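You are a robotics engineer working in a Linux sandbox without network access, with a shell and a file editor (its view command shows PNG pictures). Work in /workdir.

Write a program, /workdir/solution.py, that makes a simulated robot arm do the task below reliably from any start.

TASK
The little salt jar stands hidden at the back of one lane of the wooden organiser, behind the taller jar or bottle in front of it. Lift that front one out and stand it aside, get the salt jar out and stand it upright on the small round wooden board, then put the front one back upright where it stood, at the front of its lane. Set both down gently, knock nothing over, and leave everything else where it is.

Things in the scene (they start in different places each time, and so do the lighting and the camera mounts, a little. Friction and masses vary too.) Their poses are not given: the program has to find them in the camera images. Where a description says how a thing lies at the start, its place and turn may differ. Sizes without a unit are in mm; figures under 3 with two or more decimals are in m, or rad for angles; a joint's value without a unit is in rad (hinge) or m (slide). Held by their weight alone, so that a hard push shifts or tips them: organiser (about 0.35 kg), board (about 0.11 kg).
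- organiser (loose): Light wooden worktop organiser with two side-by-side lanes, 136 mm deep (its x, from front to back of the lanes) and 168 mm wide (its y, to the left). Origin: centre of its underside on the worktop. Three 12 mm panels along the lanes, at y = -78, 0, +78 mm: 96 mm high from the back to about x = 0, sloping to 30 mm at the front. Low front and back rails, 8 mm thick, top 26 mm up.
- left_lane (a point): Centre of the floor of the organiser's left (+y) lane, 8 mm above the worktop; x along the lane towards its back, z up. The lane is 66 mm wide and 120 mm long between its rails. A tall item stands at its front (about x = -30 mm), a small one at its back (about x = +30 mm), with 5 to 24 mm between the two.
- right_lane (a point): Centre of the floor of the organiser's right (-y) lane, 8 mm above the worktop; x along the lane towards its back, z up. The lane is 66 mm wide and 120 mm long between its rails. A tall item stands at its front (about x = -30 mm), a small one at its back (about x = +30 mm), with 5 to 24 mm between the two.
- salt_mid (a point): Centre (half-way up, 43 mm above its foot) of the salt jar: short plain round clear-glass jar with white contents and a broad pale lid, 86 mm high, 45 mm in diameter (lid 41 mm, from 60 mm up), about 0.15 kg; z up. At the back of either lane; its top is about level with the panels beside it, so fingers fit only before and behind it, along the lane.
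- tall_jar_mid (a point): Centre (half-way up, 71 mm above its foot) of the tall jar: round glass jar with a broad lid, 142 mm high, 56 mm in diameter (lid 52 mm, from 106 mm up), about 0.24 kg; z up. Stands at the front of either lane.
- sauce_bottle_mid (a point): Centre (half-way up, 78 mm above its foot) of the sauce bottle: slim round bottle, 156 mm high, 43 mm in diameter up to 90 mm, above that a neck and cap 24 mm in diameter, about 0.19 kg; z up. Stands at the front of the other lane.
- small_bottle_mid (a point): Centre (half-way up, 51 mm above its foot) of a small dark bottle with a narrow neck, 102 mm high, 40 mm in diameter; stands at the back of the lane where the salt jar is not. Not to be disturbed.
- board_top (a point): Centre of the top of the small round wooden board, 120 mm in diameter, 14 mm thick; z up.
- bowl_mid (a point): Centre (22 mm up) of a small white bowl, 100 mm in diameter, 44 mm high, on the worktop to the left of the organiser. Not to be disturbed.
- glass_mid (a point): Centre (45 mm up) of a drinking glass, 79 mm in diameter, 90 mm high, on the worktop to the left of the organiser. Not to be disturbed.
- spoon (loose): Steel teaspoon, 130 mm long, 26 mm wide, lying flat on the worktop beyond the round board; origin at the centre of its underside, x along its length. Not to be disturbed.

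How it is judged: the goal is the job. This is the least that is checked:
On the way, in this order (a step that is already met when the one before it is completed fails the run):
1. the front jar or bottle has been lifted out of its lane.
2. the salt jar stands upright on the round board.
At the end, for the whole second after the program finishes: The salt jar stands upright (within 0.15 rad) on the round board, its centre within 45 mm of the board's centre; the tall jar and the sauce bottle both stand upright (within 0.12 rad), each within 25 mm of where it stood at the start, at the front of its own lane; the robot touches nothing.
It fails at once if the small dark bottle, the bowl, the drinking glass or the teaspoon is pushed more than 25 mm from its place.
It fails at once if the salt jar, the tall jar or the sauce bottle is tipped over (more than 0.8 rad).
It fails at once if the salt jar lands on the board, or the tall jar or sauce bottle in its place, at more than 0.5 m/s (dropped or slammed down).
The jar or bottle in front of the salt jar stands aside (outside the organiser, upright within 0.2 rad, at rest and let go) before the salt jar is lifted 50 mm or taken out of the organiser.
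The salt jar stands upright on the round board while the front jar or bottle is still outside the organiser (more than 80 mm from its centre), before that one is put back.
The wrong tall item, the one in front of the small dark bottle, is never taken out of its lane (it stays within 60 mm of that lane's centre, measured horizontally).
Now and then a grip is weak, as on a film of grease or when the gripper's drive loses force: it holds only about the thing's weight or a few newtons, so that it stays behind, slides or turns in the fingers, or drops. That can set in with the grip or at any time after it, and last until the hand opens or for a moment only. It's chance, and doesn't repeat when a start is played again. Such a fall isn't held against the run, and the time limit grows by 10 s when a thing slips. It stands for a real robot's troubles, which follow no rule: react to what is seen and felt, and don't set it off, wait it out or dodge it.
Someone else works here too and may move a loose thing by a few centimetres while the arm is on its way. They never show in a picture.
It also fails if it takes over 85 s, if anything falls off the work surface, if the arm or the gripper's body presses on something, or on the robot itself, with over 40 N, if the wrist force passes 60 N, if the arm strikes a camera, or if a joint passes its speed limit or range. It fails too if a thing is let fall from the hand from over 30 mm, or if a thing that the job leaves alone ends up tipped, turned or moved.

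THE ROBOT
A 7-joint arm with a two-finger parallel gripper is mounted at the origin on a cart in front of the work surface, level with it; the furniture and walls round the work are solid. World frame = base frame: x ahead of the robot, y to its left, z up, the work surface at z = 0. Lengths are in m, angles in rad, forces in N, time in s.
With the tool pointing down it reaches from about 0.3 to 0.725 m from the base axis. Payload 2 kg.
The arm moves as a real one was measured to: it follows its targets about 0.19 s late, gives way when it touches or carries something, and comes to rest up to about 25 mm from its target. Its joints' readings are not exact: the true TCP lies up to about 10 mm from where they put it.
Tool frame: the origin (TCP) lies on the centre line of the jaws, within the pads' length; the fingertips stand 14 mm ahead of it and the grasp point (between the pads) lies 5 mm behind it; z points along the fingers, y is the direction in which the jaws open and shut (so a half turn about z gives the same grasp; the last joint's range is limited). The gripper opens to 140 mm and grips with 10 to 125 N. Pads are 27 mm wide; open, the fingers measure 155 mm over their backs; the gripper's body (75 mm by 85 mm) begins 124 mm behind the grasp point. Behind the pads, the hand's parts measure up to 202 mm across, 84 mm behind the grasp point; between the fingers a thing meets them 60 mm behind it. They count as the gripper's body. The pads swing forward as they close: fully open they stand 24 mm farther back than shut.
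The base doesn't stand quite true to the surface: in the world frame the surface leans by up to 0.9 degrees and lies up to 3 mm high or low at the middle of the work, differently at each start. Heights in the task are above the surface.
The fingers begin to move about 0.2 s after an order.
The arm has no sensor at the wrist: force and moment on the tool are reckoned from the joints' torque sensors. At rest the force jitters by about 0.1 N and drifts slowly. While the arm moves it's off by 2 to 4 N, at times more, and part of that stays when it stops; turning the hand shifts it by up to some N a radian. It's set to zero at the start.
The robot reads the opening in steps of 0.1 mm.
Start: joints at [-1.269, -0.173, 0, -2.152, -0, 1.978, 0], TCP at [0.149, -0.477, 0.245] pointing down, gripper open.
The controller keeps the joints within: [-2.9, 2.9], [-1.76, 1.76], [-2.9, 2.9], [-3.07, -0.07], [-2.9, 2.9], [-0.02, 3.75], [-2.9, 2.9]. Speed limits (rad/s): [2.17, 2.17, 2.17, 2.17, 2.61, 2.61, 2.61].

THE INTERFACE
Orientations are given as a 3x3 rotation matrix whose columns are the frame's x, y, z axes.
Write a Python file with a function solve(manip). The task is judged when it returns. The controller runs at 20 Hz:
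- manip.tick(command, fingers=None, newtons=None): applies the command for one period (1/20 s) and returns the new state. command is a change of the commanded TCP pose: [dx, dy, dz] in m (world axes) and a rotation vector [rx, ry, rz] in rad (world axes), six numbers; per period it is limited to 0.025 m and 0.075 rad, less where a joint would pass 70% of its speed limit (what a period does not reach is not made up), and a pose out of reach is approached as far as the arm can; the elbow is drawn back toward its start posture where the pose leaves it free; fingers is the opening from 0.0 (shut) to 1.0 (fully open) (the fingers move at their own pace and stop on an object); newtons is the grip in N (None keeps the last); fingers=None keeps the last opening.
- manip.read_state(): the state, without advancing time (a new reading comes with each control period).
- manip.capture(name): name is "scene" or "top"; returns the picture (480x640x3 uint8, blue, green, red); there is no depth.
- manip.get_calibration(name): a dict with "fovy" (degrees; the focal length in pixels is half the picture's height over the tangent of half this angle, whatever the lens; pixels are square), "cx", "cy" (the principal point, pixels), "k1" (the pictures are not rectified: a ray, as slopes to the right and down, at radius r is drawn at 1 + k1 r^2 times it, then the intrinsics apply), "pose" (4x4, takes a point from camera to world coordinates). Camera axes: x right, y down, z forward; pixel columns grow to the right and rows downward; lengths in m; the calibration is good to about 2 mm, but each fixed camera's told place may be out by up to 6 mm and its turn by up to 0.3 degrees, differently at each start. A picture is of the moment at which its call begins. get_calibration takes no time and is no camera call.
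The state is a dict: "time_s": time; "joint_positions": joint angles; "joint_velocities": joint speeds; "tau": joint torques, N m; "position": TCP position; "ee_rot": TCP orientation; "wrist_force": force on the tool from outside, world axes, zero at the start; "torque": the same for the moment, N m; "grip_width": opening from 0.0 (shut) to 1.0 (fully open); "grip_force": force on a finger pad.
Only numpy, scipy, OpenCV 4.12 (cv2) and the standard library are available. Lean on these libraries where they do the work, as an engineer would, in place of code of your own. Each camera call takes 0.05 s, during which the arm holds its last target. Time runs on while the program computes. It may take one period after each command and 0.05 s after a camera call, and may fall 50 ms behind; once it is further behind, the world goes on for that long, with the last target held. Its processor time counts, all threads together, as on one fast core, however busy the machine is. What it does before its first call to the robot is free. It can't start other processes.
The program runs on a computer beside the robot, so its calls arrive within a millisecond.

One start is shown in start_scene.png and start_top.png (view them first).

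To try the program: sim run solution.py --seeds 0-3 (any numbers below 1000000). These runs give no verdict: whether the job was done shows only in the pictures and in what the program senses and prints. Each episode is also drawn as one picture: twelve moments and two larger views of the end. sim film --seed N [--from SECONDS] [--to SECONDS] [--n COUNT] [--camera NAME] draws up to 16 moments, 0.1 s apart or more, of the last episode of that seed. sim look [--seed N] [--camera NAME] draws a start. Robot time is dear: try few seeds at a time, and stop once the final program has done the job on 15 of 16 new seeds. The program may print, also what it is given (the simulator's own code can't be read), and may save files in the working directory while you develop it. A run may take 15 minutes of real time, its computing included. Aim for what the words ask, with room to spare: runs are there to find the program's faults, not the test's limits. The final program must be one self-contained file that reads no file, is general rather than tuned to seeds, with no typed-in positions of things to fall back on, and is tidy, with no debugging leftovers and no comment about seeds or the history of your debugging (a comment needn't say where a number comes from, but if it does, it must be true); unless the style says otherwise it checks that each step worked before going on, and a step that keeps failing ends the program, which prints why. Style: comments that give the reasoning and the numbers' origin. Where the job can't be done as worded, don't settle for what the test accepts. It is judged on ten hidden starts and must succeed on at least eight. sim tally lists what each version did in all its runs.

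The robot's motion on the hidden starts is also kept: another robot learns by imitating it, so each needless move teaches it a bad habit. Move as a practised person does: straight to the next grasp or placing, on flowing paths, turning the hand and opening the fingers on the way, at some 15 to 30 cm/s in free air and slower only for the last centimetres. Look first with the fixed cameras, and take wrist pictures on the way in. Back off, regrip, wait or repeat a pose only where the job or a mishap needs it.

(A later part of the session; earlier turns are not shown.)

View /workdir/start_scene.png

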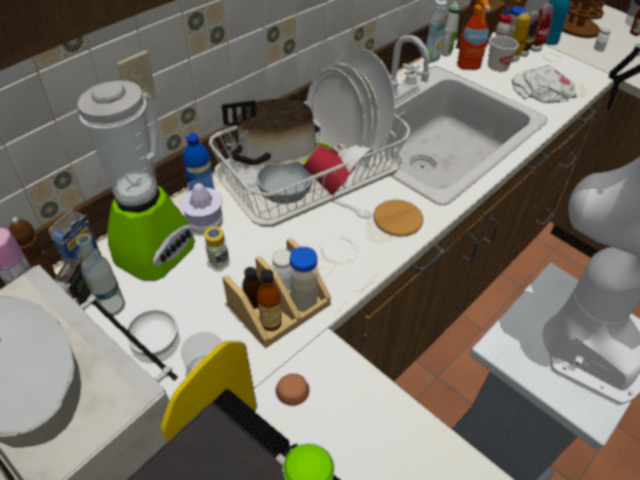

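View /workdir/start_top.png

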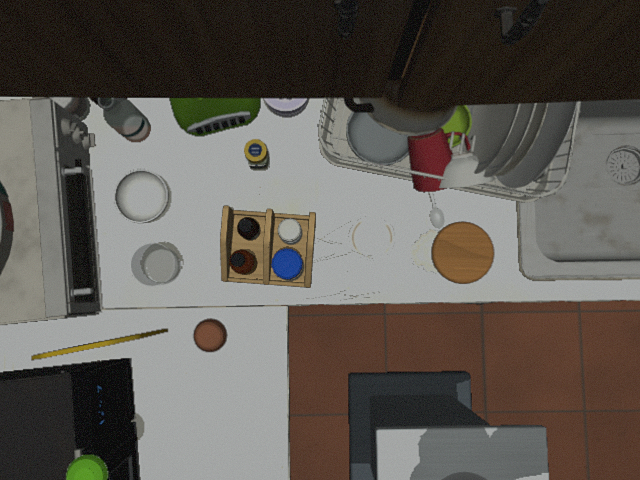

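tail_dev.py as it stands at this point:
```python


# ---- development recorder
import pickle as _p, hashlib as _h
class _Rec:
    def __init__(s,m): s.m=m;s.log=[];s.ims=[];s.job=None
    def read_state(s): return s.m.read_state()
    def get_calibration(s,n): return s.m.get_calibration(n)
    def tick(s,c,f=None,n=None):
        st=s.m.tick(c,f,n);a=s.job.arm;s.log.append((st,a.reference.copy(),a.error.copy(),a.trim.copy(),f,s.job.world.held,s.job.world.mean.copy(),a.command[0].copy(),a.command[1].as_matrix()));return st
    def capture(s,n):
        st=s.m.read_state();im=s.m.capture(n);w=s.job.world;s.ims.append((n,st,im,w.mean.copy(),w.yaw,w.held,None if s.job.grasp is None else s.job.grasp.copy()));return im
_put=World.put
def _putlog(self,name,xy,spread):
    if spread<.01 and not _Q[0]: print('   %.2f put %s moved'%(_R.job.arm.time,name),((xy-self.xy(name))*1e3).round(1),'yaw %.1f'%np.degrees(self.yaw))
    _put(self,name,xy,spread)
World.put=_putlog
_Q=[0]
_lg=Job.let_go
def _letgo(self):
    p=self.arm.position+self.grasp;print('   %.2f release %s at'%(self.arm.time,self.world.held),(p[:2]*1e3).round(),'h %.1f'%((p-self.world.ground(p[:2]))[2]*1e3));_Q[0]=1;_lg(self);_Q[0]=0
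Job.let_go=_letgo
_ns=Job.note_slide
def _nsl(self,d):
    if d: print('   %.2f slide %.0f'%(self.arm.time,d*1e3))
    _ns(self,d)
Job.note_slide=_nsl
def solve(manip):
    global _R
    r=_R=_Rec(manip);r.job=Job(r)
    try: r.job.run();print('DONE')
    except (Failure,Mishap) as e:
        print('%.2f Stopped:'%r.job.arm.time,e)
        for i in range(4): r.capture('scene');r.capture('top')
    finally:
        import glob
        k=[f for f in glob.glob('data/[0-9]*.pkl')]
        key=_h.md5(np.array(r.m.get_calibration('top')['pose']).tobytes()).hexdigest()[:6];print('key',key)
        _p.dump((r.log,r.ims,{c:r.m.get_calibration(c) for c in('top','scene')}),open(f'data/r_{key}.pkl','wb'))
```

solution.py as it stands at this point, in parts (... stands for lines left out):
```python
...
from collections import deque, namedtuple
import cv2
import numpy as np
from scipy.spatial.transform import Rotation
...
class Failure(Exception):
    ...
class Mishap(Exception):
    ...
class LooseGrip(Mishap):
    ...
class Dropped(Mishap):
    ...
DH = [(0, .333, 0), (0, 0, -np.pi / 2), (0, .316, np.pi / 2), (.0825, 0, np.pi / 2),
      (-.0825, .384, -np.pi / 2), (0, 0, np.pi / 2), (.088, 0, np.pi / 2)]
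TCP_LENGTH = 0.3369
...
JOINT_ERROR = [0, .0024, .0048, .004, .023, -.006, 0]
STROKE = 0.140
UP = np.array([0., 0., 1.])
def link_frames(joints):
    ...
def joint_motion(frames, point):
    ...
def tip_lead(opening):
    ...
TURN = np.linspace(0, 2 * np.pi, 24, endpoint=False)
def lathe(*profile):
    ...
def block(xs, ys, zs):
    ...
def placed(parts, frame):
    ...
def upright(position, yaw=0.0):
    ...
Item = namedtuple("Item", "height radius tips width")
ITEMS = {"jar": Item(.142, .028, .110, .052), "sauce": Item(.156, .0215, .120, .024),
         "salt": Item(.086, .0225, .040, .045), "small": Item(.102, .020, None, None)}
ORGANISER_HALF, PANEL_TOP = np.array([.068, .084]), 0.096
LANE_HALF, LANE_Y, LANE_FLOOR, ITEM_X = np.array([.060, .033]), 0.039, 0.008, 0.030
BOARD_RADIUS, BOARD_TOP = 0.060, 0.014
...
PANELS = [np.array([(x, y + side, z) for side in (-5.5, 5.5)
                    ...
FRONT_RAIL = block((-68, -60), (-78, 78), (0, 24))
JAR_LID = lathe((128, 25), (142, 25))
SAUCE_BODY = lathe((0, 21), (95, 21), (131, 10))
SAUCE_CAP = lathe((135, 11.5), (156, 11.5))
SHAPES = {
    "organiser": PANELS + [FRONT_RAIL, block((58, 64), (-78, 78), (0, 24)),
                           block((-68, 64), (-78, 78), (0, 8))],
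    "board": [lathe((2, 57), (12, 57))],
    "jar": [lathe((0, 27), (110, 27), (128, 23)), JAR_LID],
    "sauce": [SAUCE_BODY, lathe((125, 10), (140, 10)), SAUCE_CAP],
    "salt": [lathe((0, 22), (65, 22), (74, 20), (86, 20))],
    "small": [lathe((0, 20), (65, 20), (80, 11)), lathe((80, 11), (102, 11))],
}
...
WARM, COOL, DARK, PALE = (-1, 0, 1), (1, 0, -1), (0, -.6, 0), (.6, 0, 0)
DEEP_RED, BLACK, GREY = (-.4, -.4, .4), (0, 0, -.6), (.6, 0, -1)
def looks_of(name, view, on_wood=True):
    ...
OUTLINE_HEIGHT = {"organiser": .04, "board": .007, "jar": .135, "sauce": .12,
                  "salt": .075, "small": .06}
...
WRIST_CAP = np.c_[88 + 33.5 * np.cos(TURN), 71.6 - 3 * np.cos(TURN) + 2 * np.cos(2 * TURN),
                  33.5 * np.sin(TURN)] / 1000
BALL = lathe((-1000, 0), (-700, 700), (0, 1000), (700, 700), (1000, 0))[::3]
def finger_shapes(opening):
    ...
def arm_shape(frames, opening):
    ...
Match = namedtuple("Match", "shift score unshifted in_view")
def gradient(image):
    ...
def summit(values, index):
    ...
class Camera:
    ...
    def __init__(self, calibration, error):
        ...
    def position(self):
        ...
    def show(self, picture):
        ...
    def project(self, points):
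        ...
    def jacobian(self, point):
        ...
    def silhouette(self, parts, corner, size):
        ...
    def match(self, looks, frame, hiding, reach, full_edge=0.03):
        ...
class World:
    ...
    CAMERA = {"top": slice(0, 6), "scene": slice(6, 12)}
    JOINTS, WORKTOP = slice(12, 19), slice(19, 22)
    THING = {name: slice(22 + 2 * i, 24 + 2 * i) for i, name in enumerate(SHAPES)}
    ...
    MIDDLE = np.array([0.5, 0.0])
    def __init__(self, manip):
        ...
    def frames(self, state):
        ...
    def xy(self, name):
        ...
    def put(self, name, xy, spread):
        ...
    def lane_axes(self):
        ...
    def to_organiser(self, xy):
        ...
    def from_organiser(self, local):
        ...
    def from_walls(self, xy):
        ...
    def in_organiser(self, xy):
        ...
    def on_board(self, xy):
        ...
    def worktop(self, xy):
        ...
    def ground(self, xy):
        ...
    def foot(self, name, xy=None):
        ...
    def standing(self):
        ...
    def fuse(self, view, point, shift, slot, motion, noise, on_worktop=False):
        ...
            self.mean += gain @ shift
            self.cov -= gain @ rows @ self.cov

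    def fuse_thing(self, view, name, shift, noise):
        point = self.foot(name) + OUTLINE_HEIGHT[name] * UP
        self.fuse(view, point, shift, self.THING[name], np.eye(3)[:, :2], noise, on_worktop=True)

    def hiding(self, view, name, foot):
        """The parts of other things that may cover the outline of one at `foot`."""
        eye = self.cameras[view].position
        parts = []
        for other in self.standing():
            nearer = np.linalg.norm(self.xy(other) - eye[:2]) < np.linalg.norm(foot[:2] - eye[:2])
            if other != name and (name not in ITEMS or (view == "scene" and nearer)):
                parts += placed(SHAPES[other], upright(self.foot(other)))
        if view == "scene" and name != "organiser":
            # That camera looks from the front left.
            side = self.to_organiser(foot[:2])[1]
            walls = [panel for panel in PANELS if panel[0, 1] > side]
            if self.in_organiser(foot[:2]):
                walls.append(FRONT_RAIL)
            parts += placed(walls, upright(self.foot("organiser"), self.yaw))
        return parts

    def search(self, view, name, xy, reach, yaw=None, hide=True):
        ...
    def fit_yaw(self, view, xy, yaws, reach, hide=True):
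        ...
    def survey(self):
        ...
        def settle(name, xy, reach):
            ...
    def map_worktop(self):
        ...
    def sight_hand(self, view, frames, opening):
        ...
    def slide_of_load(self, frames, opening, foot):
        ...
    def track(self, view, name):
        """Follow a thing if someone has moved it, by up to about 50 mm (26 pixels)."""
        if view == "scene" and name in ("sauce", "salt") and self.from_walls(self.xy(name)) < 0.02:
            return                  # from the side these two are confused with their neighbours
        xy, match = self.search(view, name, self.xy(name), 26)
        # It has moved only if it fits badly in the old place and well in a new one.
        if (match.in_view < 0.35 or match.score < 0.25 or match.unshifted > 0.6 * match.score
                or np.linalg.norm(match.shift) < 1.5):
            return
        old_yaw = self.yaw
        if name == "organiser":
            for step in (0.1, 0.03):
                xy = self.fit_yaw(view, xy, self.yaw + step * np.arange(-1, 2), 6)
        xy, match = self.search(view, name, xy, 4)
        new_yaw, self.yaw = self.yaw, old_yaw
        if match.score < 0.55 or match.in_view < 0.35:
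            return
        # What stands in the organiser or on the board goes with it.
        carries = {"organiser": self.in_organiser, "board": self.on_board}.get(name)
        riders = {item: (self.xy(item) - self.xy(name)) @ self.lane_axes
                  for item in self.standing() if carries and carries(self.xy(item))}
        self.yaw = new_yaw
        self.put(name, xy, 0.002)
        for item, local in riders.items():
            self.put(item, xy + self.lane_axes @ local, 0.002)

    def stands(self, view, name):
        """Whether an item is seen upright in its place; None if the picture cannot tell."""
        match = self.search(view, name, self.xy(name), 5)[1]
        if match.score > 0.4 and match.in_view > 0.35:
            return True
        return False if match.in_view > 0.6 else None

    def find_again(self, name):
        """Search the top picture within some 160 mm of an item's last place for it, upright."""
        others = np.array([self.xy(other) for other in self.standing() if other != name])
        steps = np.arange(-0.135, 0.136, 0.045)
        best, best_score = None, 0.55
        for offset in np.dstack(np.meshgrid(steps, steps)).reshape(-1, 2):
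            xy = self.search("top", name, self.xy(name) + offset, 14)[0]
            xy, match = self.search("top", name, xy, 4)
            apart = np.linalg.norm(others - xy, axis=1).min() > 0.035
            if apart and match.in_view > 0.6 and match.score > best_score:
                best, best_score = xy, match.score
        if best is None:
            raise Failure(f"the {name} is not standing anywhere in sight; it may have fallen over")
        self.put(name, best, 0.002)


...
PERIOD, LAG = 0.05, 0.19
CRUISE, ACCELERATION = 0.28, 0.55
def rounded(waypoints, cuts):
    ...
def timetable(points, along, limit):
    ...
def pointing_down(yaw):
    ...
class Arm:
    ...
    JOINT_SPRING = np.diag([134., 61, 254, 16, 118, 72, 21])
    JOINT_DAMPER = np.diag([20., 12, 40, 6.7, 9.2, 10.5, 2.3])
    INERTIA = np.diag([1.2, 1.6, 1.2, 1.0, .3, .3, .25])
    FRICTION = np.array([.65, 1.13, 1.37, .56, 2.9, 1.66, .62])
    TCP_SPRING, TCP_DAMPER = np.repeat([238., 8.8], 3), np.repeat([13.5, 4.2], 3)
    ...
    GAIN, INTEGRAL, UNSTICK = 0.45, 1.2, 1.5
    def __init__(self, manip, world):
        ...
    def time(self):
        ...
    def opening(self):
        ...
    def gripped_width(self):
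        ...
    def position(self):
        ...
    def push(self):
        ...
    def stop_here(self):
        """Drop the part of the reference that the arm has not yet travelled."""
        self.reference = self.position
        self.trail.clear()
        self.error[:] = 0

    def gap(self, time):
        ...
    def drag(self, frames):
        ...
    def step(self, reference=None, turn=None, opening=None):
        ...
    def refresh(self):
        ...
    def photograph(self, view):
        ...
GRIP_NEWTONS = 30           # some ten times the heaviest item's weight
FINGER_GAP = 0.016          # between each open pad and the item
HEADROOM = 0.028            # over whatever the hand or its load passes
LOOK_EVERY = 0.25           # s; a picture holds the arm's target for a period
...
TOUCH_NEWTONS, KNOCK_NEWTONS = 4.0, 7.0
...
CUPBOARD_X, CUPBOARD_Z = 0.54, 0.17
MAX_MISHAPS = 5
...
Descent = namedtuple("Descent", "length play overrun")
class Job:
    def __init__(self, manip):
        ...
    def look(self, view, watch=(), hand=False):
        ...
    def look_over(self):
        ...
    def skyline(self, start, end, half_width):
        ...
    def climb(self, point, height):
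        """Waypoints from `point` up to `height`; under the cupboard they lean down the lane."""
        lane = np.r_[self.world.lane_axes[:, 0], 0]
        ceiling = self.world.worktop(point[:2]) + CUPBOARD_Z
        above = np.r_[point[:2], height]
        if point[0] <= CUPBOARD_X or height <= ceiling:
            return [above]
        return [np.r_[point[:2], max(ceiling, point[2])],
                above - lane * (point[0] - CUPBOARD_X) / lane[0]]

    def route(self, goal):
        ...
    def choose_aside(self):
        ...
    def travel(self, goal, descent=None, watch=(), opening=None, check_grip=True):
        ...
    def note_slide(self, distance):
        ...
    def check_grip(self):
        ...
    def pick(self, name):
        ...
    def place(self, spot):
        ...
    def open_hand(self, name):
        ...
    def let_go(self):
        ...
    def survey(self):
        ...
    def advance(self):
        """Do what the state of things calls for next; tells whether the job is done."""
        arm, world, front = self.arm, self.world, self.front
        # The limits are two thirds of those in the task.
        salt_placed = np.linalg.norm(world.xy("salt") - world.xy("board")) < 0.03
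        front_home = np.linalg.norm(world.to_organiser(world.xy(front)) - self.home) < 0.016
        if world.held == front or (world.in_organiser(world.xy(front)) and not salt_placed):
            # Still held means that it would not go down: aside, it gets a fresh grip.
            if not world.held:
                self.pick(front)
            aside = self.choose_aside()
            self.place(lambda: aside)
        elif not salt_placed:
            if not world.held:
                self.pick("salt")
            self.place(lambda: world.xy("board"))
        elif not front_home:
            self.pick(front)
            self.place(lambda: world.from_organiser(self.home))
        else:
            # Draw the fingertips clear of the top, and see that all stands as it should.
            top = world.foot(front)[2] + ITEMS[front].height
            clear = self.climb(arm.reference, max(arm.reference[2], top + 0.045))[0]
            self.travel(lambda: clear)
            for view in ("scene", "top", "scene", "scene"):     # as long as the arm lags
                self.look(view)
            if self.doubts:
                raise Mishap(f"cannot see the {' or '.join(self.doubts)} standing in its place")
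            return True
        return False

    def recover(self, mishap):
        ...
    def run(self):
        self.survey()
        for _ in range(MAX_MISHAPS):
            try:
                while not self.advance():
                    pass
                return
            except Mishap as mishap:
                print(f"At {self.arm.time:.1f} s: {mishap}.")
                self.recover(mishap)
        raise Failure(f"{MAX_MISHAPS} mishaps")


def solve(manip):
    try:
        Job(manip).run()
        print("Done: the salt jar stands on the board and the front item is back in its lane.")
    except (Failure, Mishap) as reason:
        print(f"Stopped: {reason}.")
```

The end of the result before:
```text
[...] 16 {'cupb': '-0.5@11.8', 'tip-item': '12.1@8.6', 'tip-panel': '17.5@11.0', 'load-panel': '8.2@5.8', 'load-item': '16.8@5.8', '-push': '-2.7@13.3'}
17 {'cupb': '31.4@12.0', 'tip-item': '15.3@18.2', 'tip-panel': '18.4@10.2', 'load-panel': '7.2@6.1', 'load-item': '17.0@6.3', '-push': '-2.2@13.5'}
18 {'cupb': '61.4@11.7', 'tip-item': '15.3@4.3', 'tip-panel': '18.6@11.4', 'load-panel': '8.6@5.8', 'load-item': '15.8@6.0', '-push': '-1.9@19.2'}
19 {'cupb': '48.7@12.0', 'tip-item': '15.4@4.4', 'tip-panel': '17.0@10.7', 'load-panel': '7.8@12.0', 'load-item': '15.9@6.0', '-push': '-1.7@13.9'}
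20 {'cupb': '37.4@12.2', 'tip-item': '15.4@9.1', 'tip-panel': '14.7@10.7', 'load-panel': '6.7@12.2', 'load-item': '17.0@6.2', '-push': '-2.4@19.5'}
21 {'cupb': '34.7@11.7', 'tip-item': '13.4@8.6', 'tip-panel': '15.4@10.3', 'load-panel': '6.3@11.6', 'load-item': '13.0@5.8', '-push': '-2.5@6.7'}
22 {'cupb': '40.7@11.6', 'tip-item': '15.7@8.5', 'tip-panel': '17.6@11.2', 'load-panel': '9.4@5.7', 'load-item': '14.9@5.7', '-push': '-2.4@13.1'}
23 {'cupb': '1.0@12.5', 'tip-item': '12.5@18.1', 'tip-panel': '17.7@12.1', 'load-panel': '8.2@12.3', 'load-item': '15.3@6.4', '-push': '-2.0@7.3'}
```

```bash
cd /workdir; cat > t12.py <<'E'
import pickle
from solution import *
np.set_printoptions(precision=2,suppress=True,linewidth=220)
class M:
    def __init__(s,c): s.c=c
    def get_calibration(s,n): return s.c[n]
T=[]
for k,n,a,b in ((18,'sauce',20.8,22),(19,'sauce',21,23),(20,'board',2.3,7)):
    log,ims,cal=pickle.load(open(f'data/run{k}.pkl','rb'));w=World(M(cal));w.cameras['top'].show(ims[0][2]);w.cameras['scene'].show(ims[1][2]);row=[]
    for v,s,im,mean,yaw,held,g in ims[2:]:
        if not a<s['time_s']<b: continue
        w.mean[:]=mean;w.yaw=yaw;w.held=held;C=w.cameras[v];C.show(im);F=w.frames(s);w.arm=arm_shape(F,s['grip_width']*.14)
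        xy,m=w.search(v,n,w.xy(n),5 if n=='sauce' else 26);print(k,'%.2f'%s['time_s'],v,xy*1e3,m.shift,np.array(m[1:]))
        if v=='scene' or n=='board':
            u=C.project(w.foot(n)+UP*(.1 if n=='sauce' else 0)).astype(int)-50;row.append(cv2.resize(im[u[1]:u[1]+100,u[0]:u[0]+100],None,fx=3,fy=3))
    T.append(np.hstack((row+[0*row[0]]*6)[:6]))
cv2.imwrite('pics/z.png',np.vstack(T))
log,ims,cal=pickle.load(open(f'data/run23.pkl','rb'));a=np.array([(l[0]['grip_width']*140,l[0]['grip_force']) for l in log if l[5]=='salt']);print(a.min(0),a.max(0),log[-1][6][19:22])
E
python3 t12.py
```

View /workdir/pics/z.png

```text
18 21.05 scene [423.78 271.8 ] [-1.56  4.46] [0.35 0.29 0.43]
18 21.35 top [429.21 261.24] [0. 0.] [0. 0. 0.]
18 21.65 scene [428.99 263.86] [-0.82  0.81] [0.39 0.38 0.68]
18 21.75 scene [429.42 262.69] [-0.59  0.36] [0.39 0.39 0.73]
18 21.80 top [429.21 261.24] [0. 0.] [0. 0. 0.]
18 21.85 scene [431.46 259.98] [-0.43 -0.96] [0.4  0.39 0.74]
18 21.90 scene [429.15 263.44] [-0.74  0.65] [0.4  0.39 0.74]
19 21.15 scene [446.34 280.91] [ 0.69 -2.04] [0.49 0.46 0.42]
19 21.45 top [443.7  285.44] [0. 0.] [0. 0. 0.]
19 21.75 scene [445.35 282.31] [ 0.55 -1.36] [0.55 0.54 0.66]
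19 21.85 scene [444.89 282.86] [ 0.51 -1.07] [0.55 0.54 0.71]
19 21.90 top [443.7  285.44] [0. 0.] [0. 0. 0.]
19 21.95 scene [444.62 283.21] [ 0.48 -0.9 ] [0.55 0.55 0.72]
19 22.00 scene [445.06 282.7 ] [ 0.51 -1.16] [0.55 0.55 0.72]
20 2.48 scene [488.27 -29.97] [-0.14 -0.07] [0.91 0.91 1.  ]
20 2.78 top [466.15 -14.09] [-7.85 11.42] [0.78 0.07 1.  ]
20 3.08 scene [466.75 -14.1 ] [-0.18 -0.13] [0.93 0.93 1.  ]
20 3.38 top [469.5 -14.7] [ 0.27 -1.74] [0.61 0.57 0.24]
20 3.68 scene [466.73 -10.52] [-1.12  0.62] [0.93 0.89 1.  ]
20 3.98 top [466.17 -14.07] [0. 0.] [0. 0. 0.]
20 4.28 scene [468.73  -7.52] [-2.57  0.84] [0.93 0.77 1.  ]
20 5.58 scene [468.73  -7.51] [-2.58  0.84] [0.93 0.77 1.  ]
20 5.88 scene [468.71  -7.52] [-2.57  0.84] [0.93 0.77 1.  ]
20 6.18 top [467.51  -8.31] [-3.02 -0.64] [0.82 0.44 0.83]
20 6.48 scene [468.63  -7.57] [-0.56 -0.07] [0.92 0.92 1.  ]
20 6.78 scene [468.65  -7.56] [-0.57 -0.08] [0.92 0.92 1.  ]
[41.09 12.49] [44.08 67.99] [ 0.  0. -0.]
```

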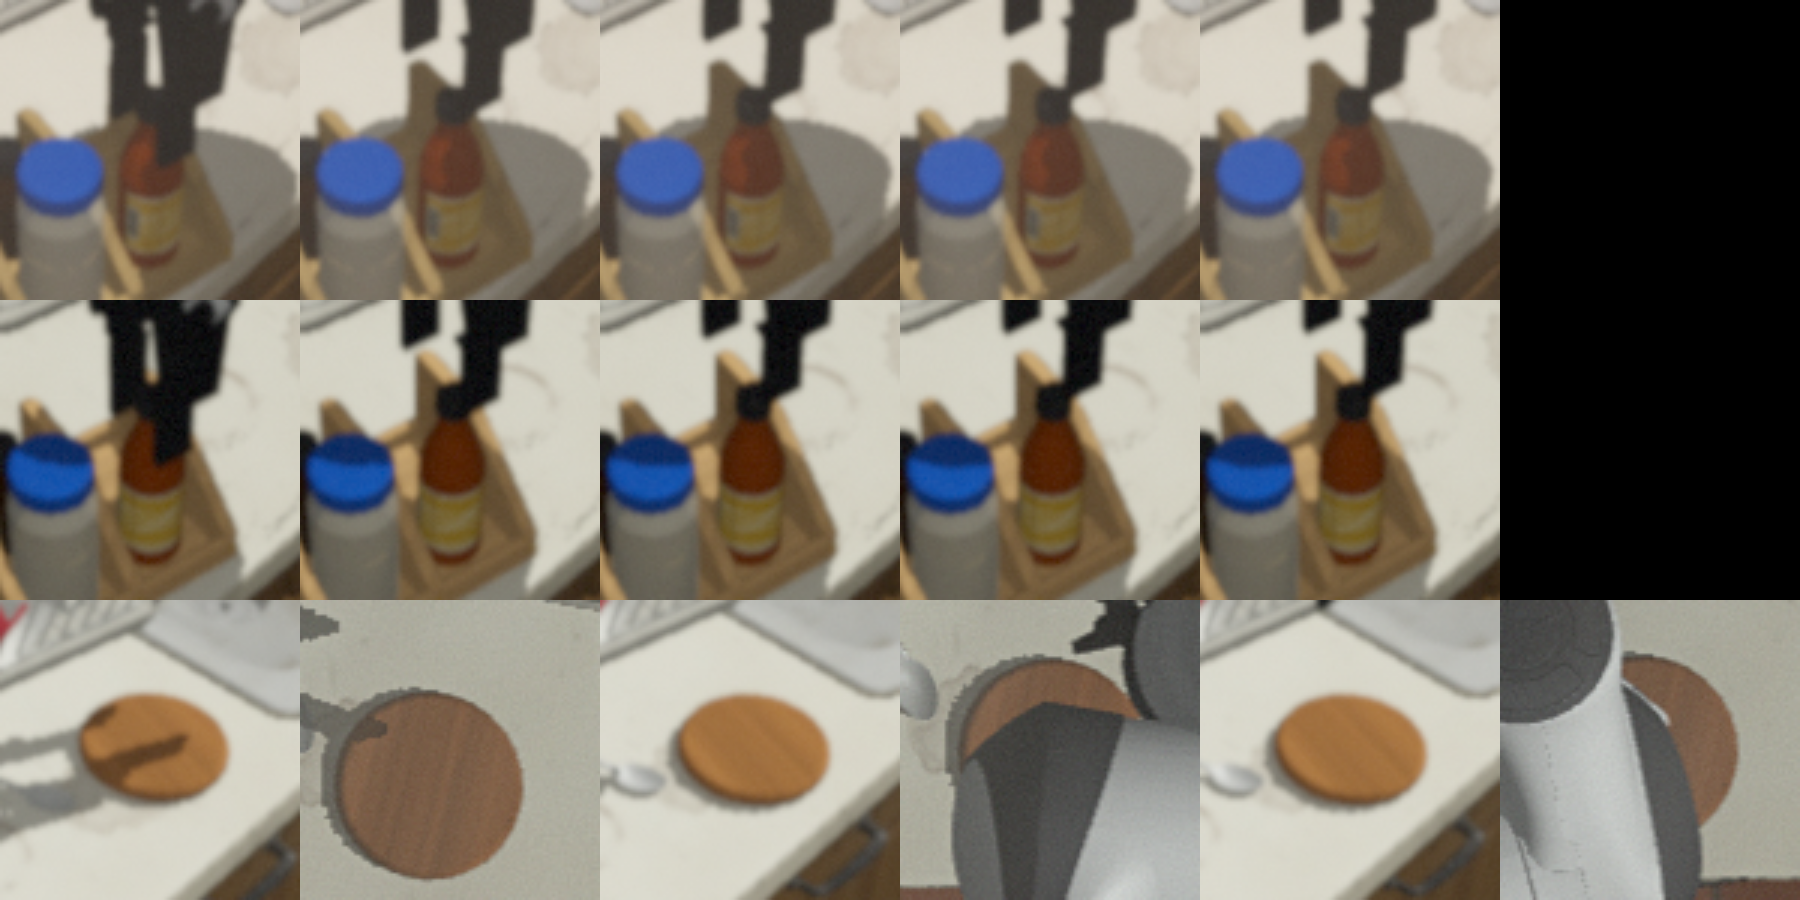

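```bash
cd /workdir; python3 - <<'E'
s=open('solution.py').read()
def rep(a,b):
    global s
    assert s.count(a)==1,(s.count(a),a)
    s=s.replace(a,b)
rep('''        self.put(name, xy, 0.002)
        for item, local in riders.items():
            self.put(item, xy + self.lane_axes @ local, 0.002)
''','''        self.relocate(view, name, xy)
        for item, local in riders.items():
            self.relocate(view, item, xy + self.lane_axes @ local)
''')
rep("        self.put(name, best, 0.002)\n",'        self.relocate("top", name, best)\n')
rep('''    def hiding(self''','''    def relocate(self, view, name, xy):
        """Take a new place from a picture, so that it shares that camera's later corrections."""
        self.put(name, xy, 0.05)
        self.fuse_thing(view, name, np.zeros(2), 0.5)

    def hiding(self''')
rep('''        if match.score > 0.4 and match.in_view > 0.35:
            return True''','''        # In the arm's shadow the bottle scores as little as 0.39.
        if match.score > 0.3 and match.in_view > 0.35:
            return True''')
rep('''        """Waypoints from `point` up to `height`; under the cupboard they lean down the lane."""
        lane = np.r_[self.world.lane_axes[:, 0], 0]
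        ceiling = self.world.worktop(point[:2]) + CUPBOARD_Z
        above = np.r_[point[:2], height]
        if point[0] <= CUPBOARD_X or height <= ceiling:
            return [above]
        return [np.r_[point[:2], max(ceiling, point[2])],
                above - lane * (point[0] - CUPBOARD_X) / lane[0]]
''','''        """Waypoints from `point` up to `height`, first sloping out from under the cupboard."""
        ceiling = self.world.worktop(point[:2]) + CUPBOARD_Z
        if point[0] <= CUPBOARD_X or height <= ceiling:
            return [np.r_[point[:2], height]]
        # The slope runs along the lane and starts 70 mm up, where open fingers clear the item.
        lane = self.world.lane_axes[:, 0]
        out = point[:2] - lane * (point[0] - CUPBOARD_X) / lane[0]
        knee = max(point[2], min(point[2] + 0.07, ceiling))
        slope = [np.r_[point[:2], knee]]
        if height > ceiling + 0.04:
            slope.append(np.r_[out, max(knee, ceiling + 0.01)])
        return slope + [np.r_[out, height]]
''')
rep('''            clear = self.climb(arm.reference, max(arm.reference[2], top + 0.045))[0]
            self.travel(lambda: clear)
            for view in ("scene", "top", "scene", "scene"):     # as long as the arm lags
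                self.look(view)
''','''            clear = self.climb(arm.reference, max(arm.reference[2], top + 0.045))[0]
            self.travel(lambda: clear)
            for _ in range(round(LAG / PERIOD)):
                self.look("scene")
''')
open('solution.py','w').write(s)
E
cat > inject.py <<'E'

# ---- fault injection (development only)
_I={'n':0,'t':None}
_tick=_Rec.tick
def _itick(s,c,f=None,n=None):
    j=s.job;w=j.world;a=j.arm;mode=MODE
    held=w.held
    if held:
        foot=a.position+j.grasp;h=(foot-w.ground(foot[:2]))[2];lat=np.linalg.norm((a.position-j.origin)[:2])
    def once():
        if _I['t'] is None: _I['t']=a.time;print('   %.2f INJECT'%a.time,mode)
    if mode=='sag' and held and h>.002: once()
    if mode=='stay' and held=='salt' and np.linalg.norm(a.reference-j.origin)>.0005: once()
    if mode=='dropboard' and held=='salt' and lat>.1 and h<.045: once()
    if mode=='dropaside' and held and lat>.08 and h<.035: once()
    if mode=='slide' and held and held!='salt' and w.on_board(w.xy('salt')) and lat>.008: once()
    if mode=='org' and _I['t'] is None and a.position[1]>0.05:
        once();o=w.xy('organiser');loc={k:w.to_organiser(w.xy(k)) for k in ITEMS};w.yaw+=.1;w.mean[w.THING['organiser']]+=[.02,-.022]
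        for k in ITEMS: w.mean[w.THING[k]]=w.from_organiser(loc[k])
    if mode=='item' and _I['t'] is None and not held and w.on_board(w.xy('salt')) and np.linalg.norm(a.position[:2]-w.xy(j.front))<.12:
        once();w.mean[w.THING[j.front]]+=[.02,.02]
    if mode=='rail':
        if _I['t'] is None and held and held!='salt' and w.on_board(w.xy('salt')): once();_I['home']=j.home.copy();j.home[0]=-.05
        if _I['t'] and not held and 'home' in _I: j.home[:]=_I.pop('home')
    if mode=='lost' and _I['t'] is None and held=='salt':
        once();_on=w.xy('board')+[0,.115];j._pl=j.place
    dt=None if _I['t'] is None else a.time-_I['t']
    if dt is not None and held:
        if mode=='stay' and dt<.5: f=.36
        elif mode in('dropboard','dropaside') and dt<.25: f=(ITEMS[held].width+.004)/.14
        elif mode=='slide' and dt<.01: f=(ITEMS[held].width-.0002)/.14
        elif f is None: f=0.
    st=_tick(s,c,f,n)
    if mode=='sag' and dt is not None and dt<.3: st=dict(st,grip_force=3.,grip_width=st['grip_width']+.0016/.14)
    return st
_Rec.tick=_itick
E
cat > inj.sh <<'E'
(cat solution.py tail_dev.py; echo "MODE='$1'"; cat inject.py) > dev_$1.py
sim run dev_$1.py --seeds $2 > last_$1.txt 2>&1; echo "== $1"; grep -v -e 'printed:' -e key last_$1.txt | sed 's/peaks (forces.*limit)://'
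awk '/^seed [0-9]+:/{s=$2;sub(":","",s)} /^ *key /{system("mv data/r_"$2".pkl data/run"s".pkl")}' last_$1.txt
E
bash inj.sh sag 16; bash inj.sh stay 14; bash inj.sh dropboard 1; bash inj.sh dropaside 5; bash inj.sh slide 6; bash inj.sh org 7; bash inj.sh item 4; bash inj.sh rail 12; python3 audit.py "(14,16)"
```

```text
== sag
seed 16: ran (24.69 s, 0.59 s of it while the program computed)
   {'wrist_N': 22.71, 'joint_speed': 0.36}; upsets: ['board was moved 20 mm at 2.5 s']
       5.58 INJECT sag
    At 5.7 s: the grip on the sauce is giving way.
       6.12 release sauce at [510. 227.] h -1.7
       9.68 release sauce at [453. 134.] h 0.6
       16.27 release salt at [504. -49.] h 0.6
       22.12 release sauce at [512. 229.] h -0.3
    DONE
seed 16 drawn, picture: /workdir/pics/film_58_16.png
1 run
== stay
seed 14: ran (24.41 s, 0.31 s of it while the program computed)
   {'wrist_N': 11.61, 'joint_speed': 0.4}
       7.73 release sauce at [441. 155.] h -0.5
       10.88 INJECT stay
    At 11.2 s: the grip on the salt is giving way.
       11.48 release salt at [569. 261.] h 5.8
       16.08 release salt at [493.  -4.] h -0.8
       21.83 release sauce at [508. 248.] h 0.3
    DONE
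seed 14 drawn, picture: /workdir/pics/film_59_14.png
1 run
== dropboard
seed 1: ran (23.53 s, 0.53 s of it while the program computed)
   {'wrist_N': 12.15, 'joint_speed': 0.39}
       8.23 release jar at [434. 204.] h 0.3
       14.23 INJECT dropboard
       14.83 release salt at [461. -29.] h 8.7
       21.03 release jar at [468. 305.] h -0.4
    DONE
seed 1 drawn, picture: /workdir/pics/film_60_1.png
1 run
== dropaside
seed 5: ran (24.31 s, 0.46 s of it while the program computed)
   {'wrist_N': 8.6, 'joint_speed': 0.29}
       7.40 INJECT dropaside
       7.95 release sauce at [463. 407.] h 6.0
       14.80 release salt at [455. -21.] h -4.9
       21.70 release sauce at [458. 292.] h -1.9
    DONE
seed 5 drawn, picture: /workdir/pics/film_61_5.png
1 run
== slide
seed 6: ran (23.97 s, 0.33 s of it while the program computed)
   {'wrist_N': 6.87, 'joint_speed': 0.32}
       7.97 release jar at [475. 386.] h 0.2
       14.62 release salt at [460.  -6.] h -0.3
       19.52 INJECT slide
       21.42 release jar at [476. 274.] h -0.8
    DONE
seed 6 drawn, picture: /workdir/pics/film_62_6.png
1 run
== org
seed 7: ran (24.47 s, 0.62 s of it while the program computed)
   {'wrist_N': 7.61, 'joint_speed': 0.51}
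       3.48 INJECT org
       8.28 release sauce at [443. 411.] h 0.8
       15.18 release salt at [456. -23.] h -4.6
       21.83 release sauce at [467. 317.] h -1.0
    DONE
seed 7 drawn, picture: /workdir/pics/film_63_7.png
1 run
== item
seed 4: ran (23.23 s, 0.48 s of it while the program computed)
   {'wrist_N': 8.0, 'joint_speed': 0.31}
       8.03 release jar at [470. 149.] h -0.2
       14.48 release salt at [457. -38.] h -0.3
       16.03 INJECT item
       20.68 release jar at [472. 259.] h 0.2
    DONE
seed 4 drawn, picture: /workdir/pics/film_64_4.png
1 run
== rail
seed 12: stopped at 30.76 s: the program stopped with an error, or used up its computing time (30.76 s, 0.46 s of it while the program computed)
   {'wrist_N': 9.76, 'joint_speed': 0.31}
    Traceback (most recent call last):
      File "/workdir/dev_rail.py", line 1109, in solve
    OSError: [Errno 27] File too large
       8.26 release jar at [452. 410.] h -0.5
    At 11.5 s: the grip on the salt is giving way.
       11.71 release salt at [503. 297.] h 3.0
       16.31 release salt at [489. -22.] h -0.3
       20.36 INJECT rail
    At 22.9 s: the jar met something 17 mm above its place.
       25.91 release jar at [451. 411.] h -0.4
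       29.56 release jar at [446. 285.] h 0.0
    DONE
seed 12 drawn, picture: /workdir/pics/film_65_12.png
1 run
14 {'cupb': '10.5@13.3', 'tip-item': '14.8@8.6', 'tip-panel': '13.7@10.1', 'load-panel': '6.2@13.1', 'load-item': '18.7@5.7', '-push': '-2.0@6.5'}
16 {'cupb': '9.6@13.7', 'tip-item': '15.9@10.5', 'tip-panel': '17.2@13.3', 'load-panel': '6.6@7.6', 'load-item': '13.8@5.9', '-push': '-2.5@15.2'}
```

```bash
cd /workdir; python3 - <<'E'
s=open('solution.py').read()
def rep(a,b):
    global s
    assert s.count(a)==1,(s.count(a),a)
    s=s.replace(a,b)
rep('''        self.trail.clear()
        self.error[:] = 0
''','''        self.trail.clear()
        self.forces.clear()         # the jolt of stopping must not pass for a touch
        self.error[:] = 0
''')
rep('''        self.survey()
        for _ in range(MAX_MISHAPS):
            try:
                while not self.advance():
                    pass
                return
            except Mishap as mishap:
                print(f"At {self.arm.time:.1f} s: {mishap}.")
                self.recover(mishap)
        raise Failure(f"{MAX_MISHAPS} mishaps")
''','''        self.survey()
        last = None
        for _ in range(MAX_MISHAPS):
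            try:
                if last:
                    self.recover(last)
                while not self.advance():
                    pass
                return
            except Mishap as mishap:
                print(f"At {self.arm.time:.1f} s: {mishap}.")
                last = mishap
        raise Failure(f"{MAX_MISHAPS} mishaps, the last being that {last}")
''')
rep("    except (Failure, Mishap) as reason:","    except Failure as reason:")
open('solution.py','w').write(s)
t=open('tail_dev.py').read()
t=t.replace("_p.dump((r.log,r.ims,","_p.dump((r.log,r.ims[:2]+r.ims[2:][-60:],")
open('tail_dev.py','w').write(t)
t=open('inject.py').read()
t=t.replace("    if mode=='org'","""    if mode=='grease' and held==WHO and np.linalg.norm(a.reference-j.origin)>.0005: once()
    if mode=='latesag' and held and h>.04: once()
    if mode=='fall' and held==WHO and lat>.08 and h<.04: once()
    if mode=='org'""",1)
t=t.replace("    if mode=='lost' and _I['t'] is None and held=='salt':\n        once();_on=w.xy('board')+[0,.115];j._pl=j.place\n","""    if mode=='lost' and _I['t'] is None and held=='salt':
        once();_I['b']=w.xy('board');w.mean[w.THING['board']]+=[-.01,.125];_I['tr']=w.track;w.track=lambda *a:None
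    if mode=='lost' and 'b' in _I and not held:
        w.mean[w.THING['board']]=_I['b'];w.mean[w.THING['salt']]=_I.pop('b');w.track=_I['tr']
""")
t=t.replace("dt<.01: f=(ITEMS[held].width-.0002)/.14","dt<.01: f=(ITEMS[held].width+.001)/.14\n        elif mode=='fall' and dt<.3: f=(ITEMS[held].width+.012)/.14\n        elif mode=='grease' and 'over' not in _I and a.position[2]-j.origin[2]<ITEMS[held].height-ITEMS[held].tips-.03: f=(ITEMS[held].width+.002)/.14;_I['g']=a.time")
t=t.replace("    return st\n","""    if mode=='latesag' and dt is not None and dt<.3: st=dict(st,grip_force=3.,grip_width=st['grip_width']+.0016/.14)
    if mode=='fall' and held and dt is not None and .3<dt<.4: st=dict(st,grip_width=.05)
    if mode=='grease' and dt is not None and 'over' not in _I:
        if not held: _I['over']=1
        elif st['grip_width']*.14>ITEMS[held].width-.006: st=dict(st,grip_force=30.,grip_width=(ITEMS[held].width-.0018)/.14)
    return st
""").replace("mode=MODE","mode=MODE.split('_')[0];WHO=MODE.split('_')[-1]")
open('inject.py','w').write(t)
E
bash inj.sh latesag 1; bash inj.sh grease_salt 3; bash inj.sh grease_jar 4;  bash inj.sh fall_sauce 5; bash inj.sh fall_salt 6; bash inj.sh slide 7;  bash inj.sh slide 11; bash inj.sh lost 8
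```

```text
== latesag
seed 1: ran (23.2 s, 0.35 s of it while the program computed)
   {'wrist_N': 6.9, 'joint_speed': 0.38}
       5.90 INJECT latesag
       7.85 release jar at [432. 204.] h 0.6
       14.65 release salt at [459. -29.] h 0.9
       20.65 release jar at [468. 305.] h -0.5
    DONE
seed 1 drawn, picture: /workdir/pics/film_66_1.png
1 run
== grease_salt
seed 3: ran (26.49 s, 0.44 s of it while the program computed)
   {'wrist_N': 30.4, 'joint_speed': 0.34}; upsets: ['board was moved 25 mm at 2.2 s']
       7.95 release sauce at [433. 165.] h -1.2
       11.05 INJECT grease
       11.80 slide 33
    At 11.8 s: the grip on the salt is giving way.
       12.50 release salt at [519. 275.] h 15.3
       18.15 release salt at [448. -35.] h -4.3
       23.90 release sauce at [457. 265.] h 1.3
    DONE
seed 3 drawn, picture: /workdir/pics/film_67_3.png
1 run
== grease_jar
seed 4: ran (24.31 s, 0.51 s of it while the program computed)
   {'wrist_N': 7.36, 'joint_speed': 0.31}
       5.41 INJECT grease
       6.41 slide 34
       8.26 release jar at [470. 150.] h -4.0
    At 11.3 s: the grip on the salt is giving way.
       11.56 release salt at [527. 258.] h 1.0
       15.96 release salt at [457. -38.] h -0.8
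       21.81 release jar at [473. 259.] h 0.2
    DONE
seed 4 drawn, picture: /workdir/pics/film_68_4.png
1 run
== fall_sauce
seed 5: ran (28.14 s, 0.54 s of it while the program computed)
   {'wrist_N': 7.67, 'joint_speed': 0.3}
       7.38 INJECT fall
    At 7.8 s: the sauce slipped out of the fingers.
       7.78 release sauce at [462. 407.] h 8.5
       18.73 release salt at [455. -21.] h -4.7
       25.49 release sauce at [458. 292.] h -1.9
    DONE
seed 5 drawn, picture: /workdir/pics/film_69_5.png
1 run
== fall_salt
seed 6: ran (25.82 s, 0.47 s of it while the program computed)
   {'wrist_N': 6.11, 'joint_speed': 0.32}
       8.08 release jar at [475. 386.] h 0.2
       14.03 INJECT fall
    At 14.4 s: the salt slipped out of the fingers.
       14.43 release salt at [460.  -6.] h 8.7
       23.23 release jar at [476. 274.] h -1.3
    DONE
seed 6 drawn, picture: /workdir/pics/film_70_6.png
1 run
== slide
seed 7: ran (30.84 s, 0.19 s of it while the program computed)
   {'wrist_N': 10.0, 'joint_speed': 0.3}
       7.89 release sauce at [444. 412.] h 0.8
       14.89 release salt at [457. -22.] h -4.7
       19.79 INJECT slide
    At 21.2 s: the sauce met something 13 mm above its place.
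       23.14 slide 9
    At 23.2 s: the grip on the sauce is giving way.
       24.29 release sauce at [444. 413.] h 4.7
       28.34 release sauce at [468. 316.] h -1.1
    DONE
seed 7 drawn, picture: /workdir/pics/film_71_7.png
1 run
== slide
seed 11: ran (25.07 s, 0.47 s of it while the program computed)
   {'wrist_N': 6.52, 'joint_speed': 0.32}
       8.45 release jar at [300. 379.] h -0.8
       15.50 release salt at [457. -23.] h 2.6
       20.60 INJECT slide
       22.50 release jar at [454. 326.] h 7.4
    DONE
seed 11 drawn, picture: /workdir/pics/film_72_11.png
1 run
== lost
seed 8: ran (39.87 s, 1.47 s of it while the program computed)
   {'wrist_N': 7.14, 'joint_speed': 0.48}; upsets: ['board was moved 16 mm at 14.4 s']
       8.38 release jar at [526. 447.] h 0.0
       11.32 INJECT lost
       15.82 release salt at [447.  65.] h -14.3
    At 19.4 s: the salt is not seen where it was set down.
       29.68 release salt at [469. -49.] h -0.2
       37.27 release jar at [479. 333.] h -0.1
    DONE
seed 8 drawn, picture: /workdir/pics/film_73_8.png
1 run
```

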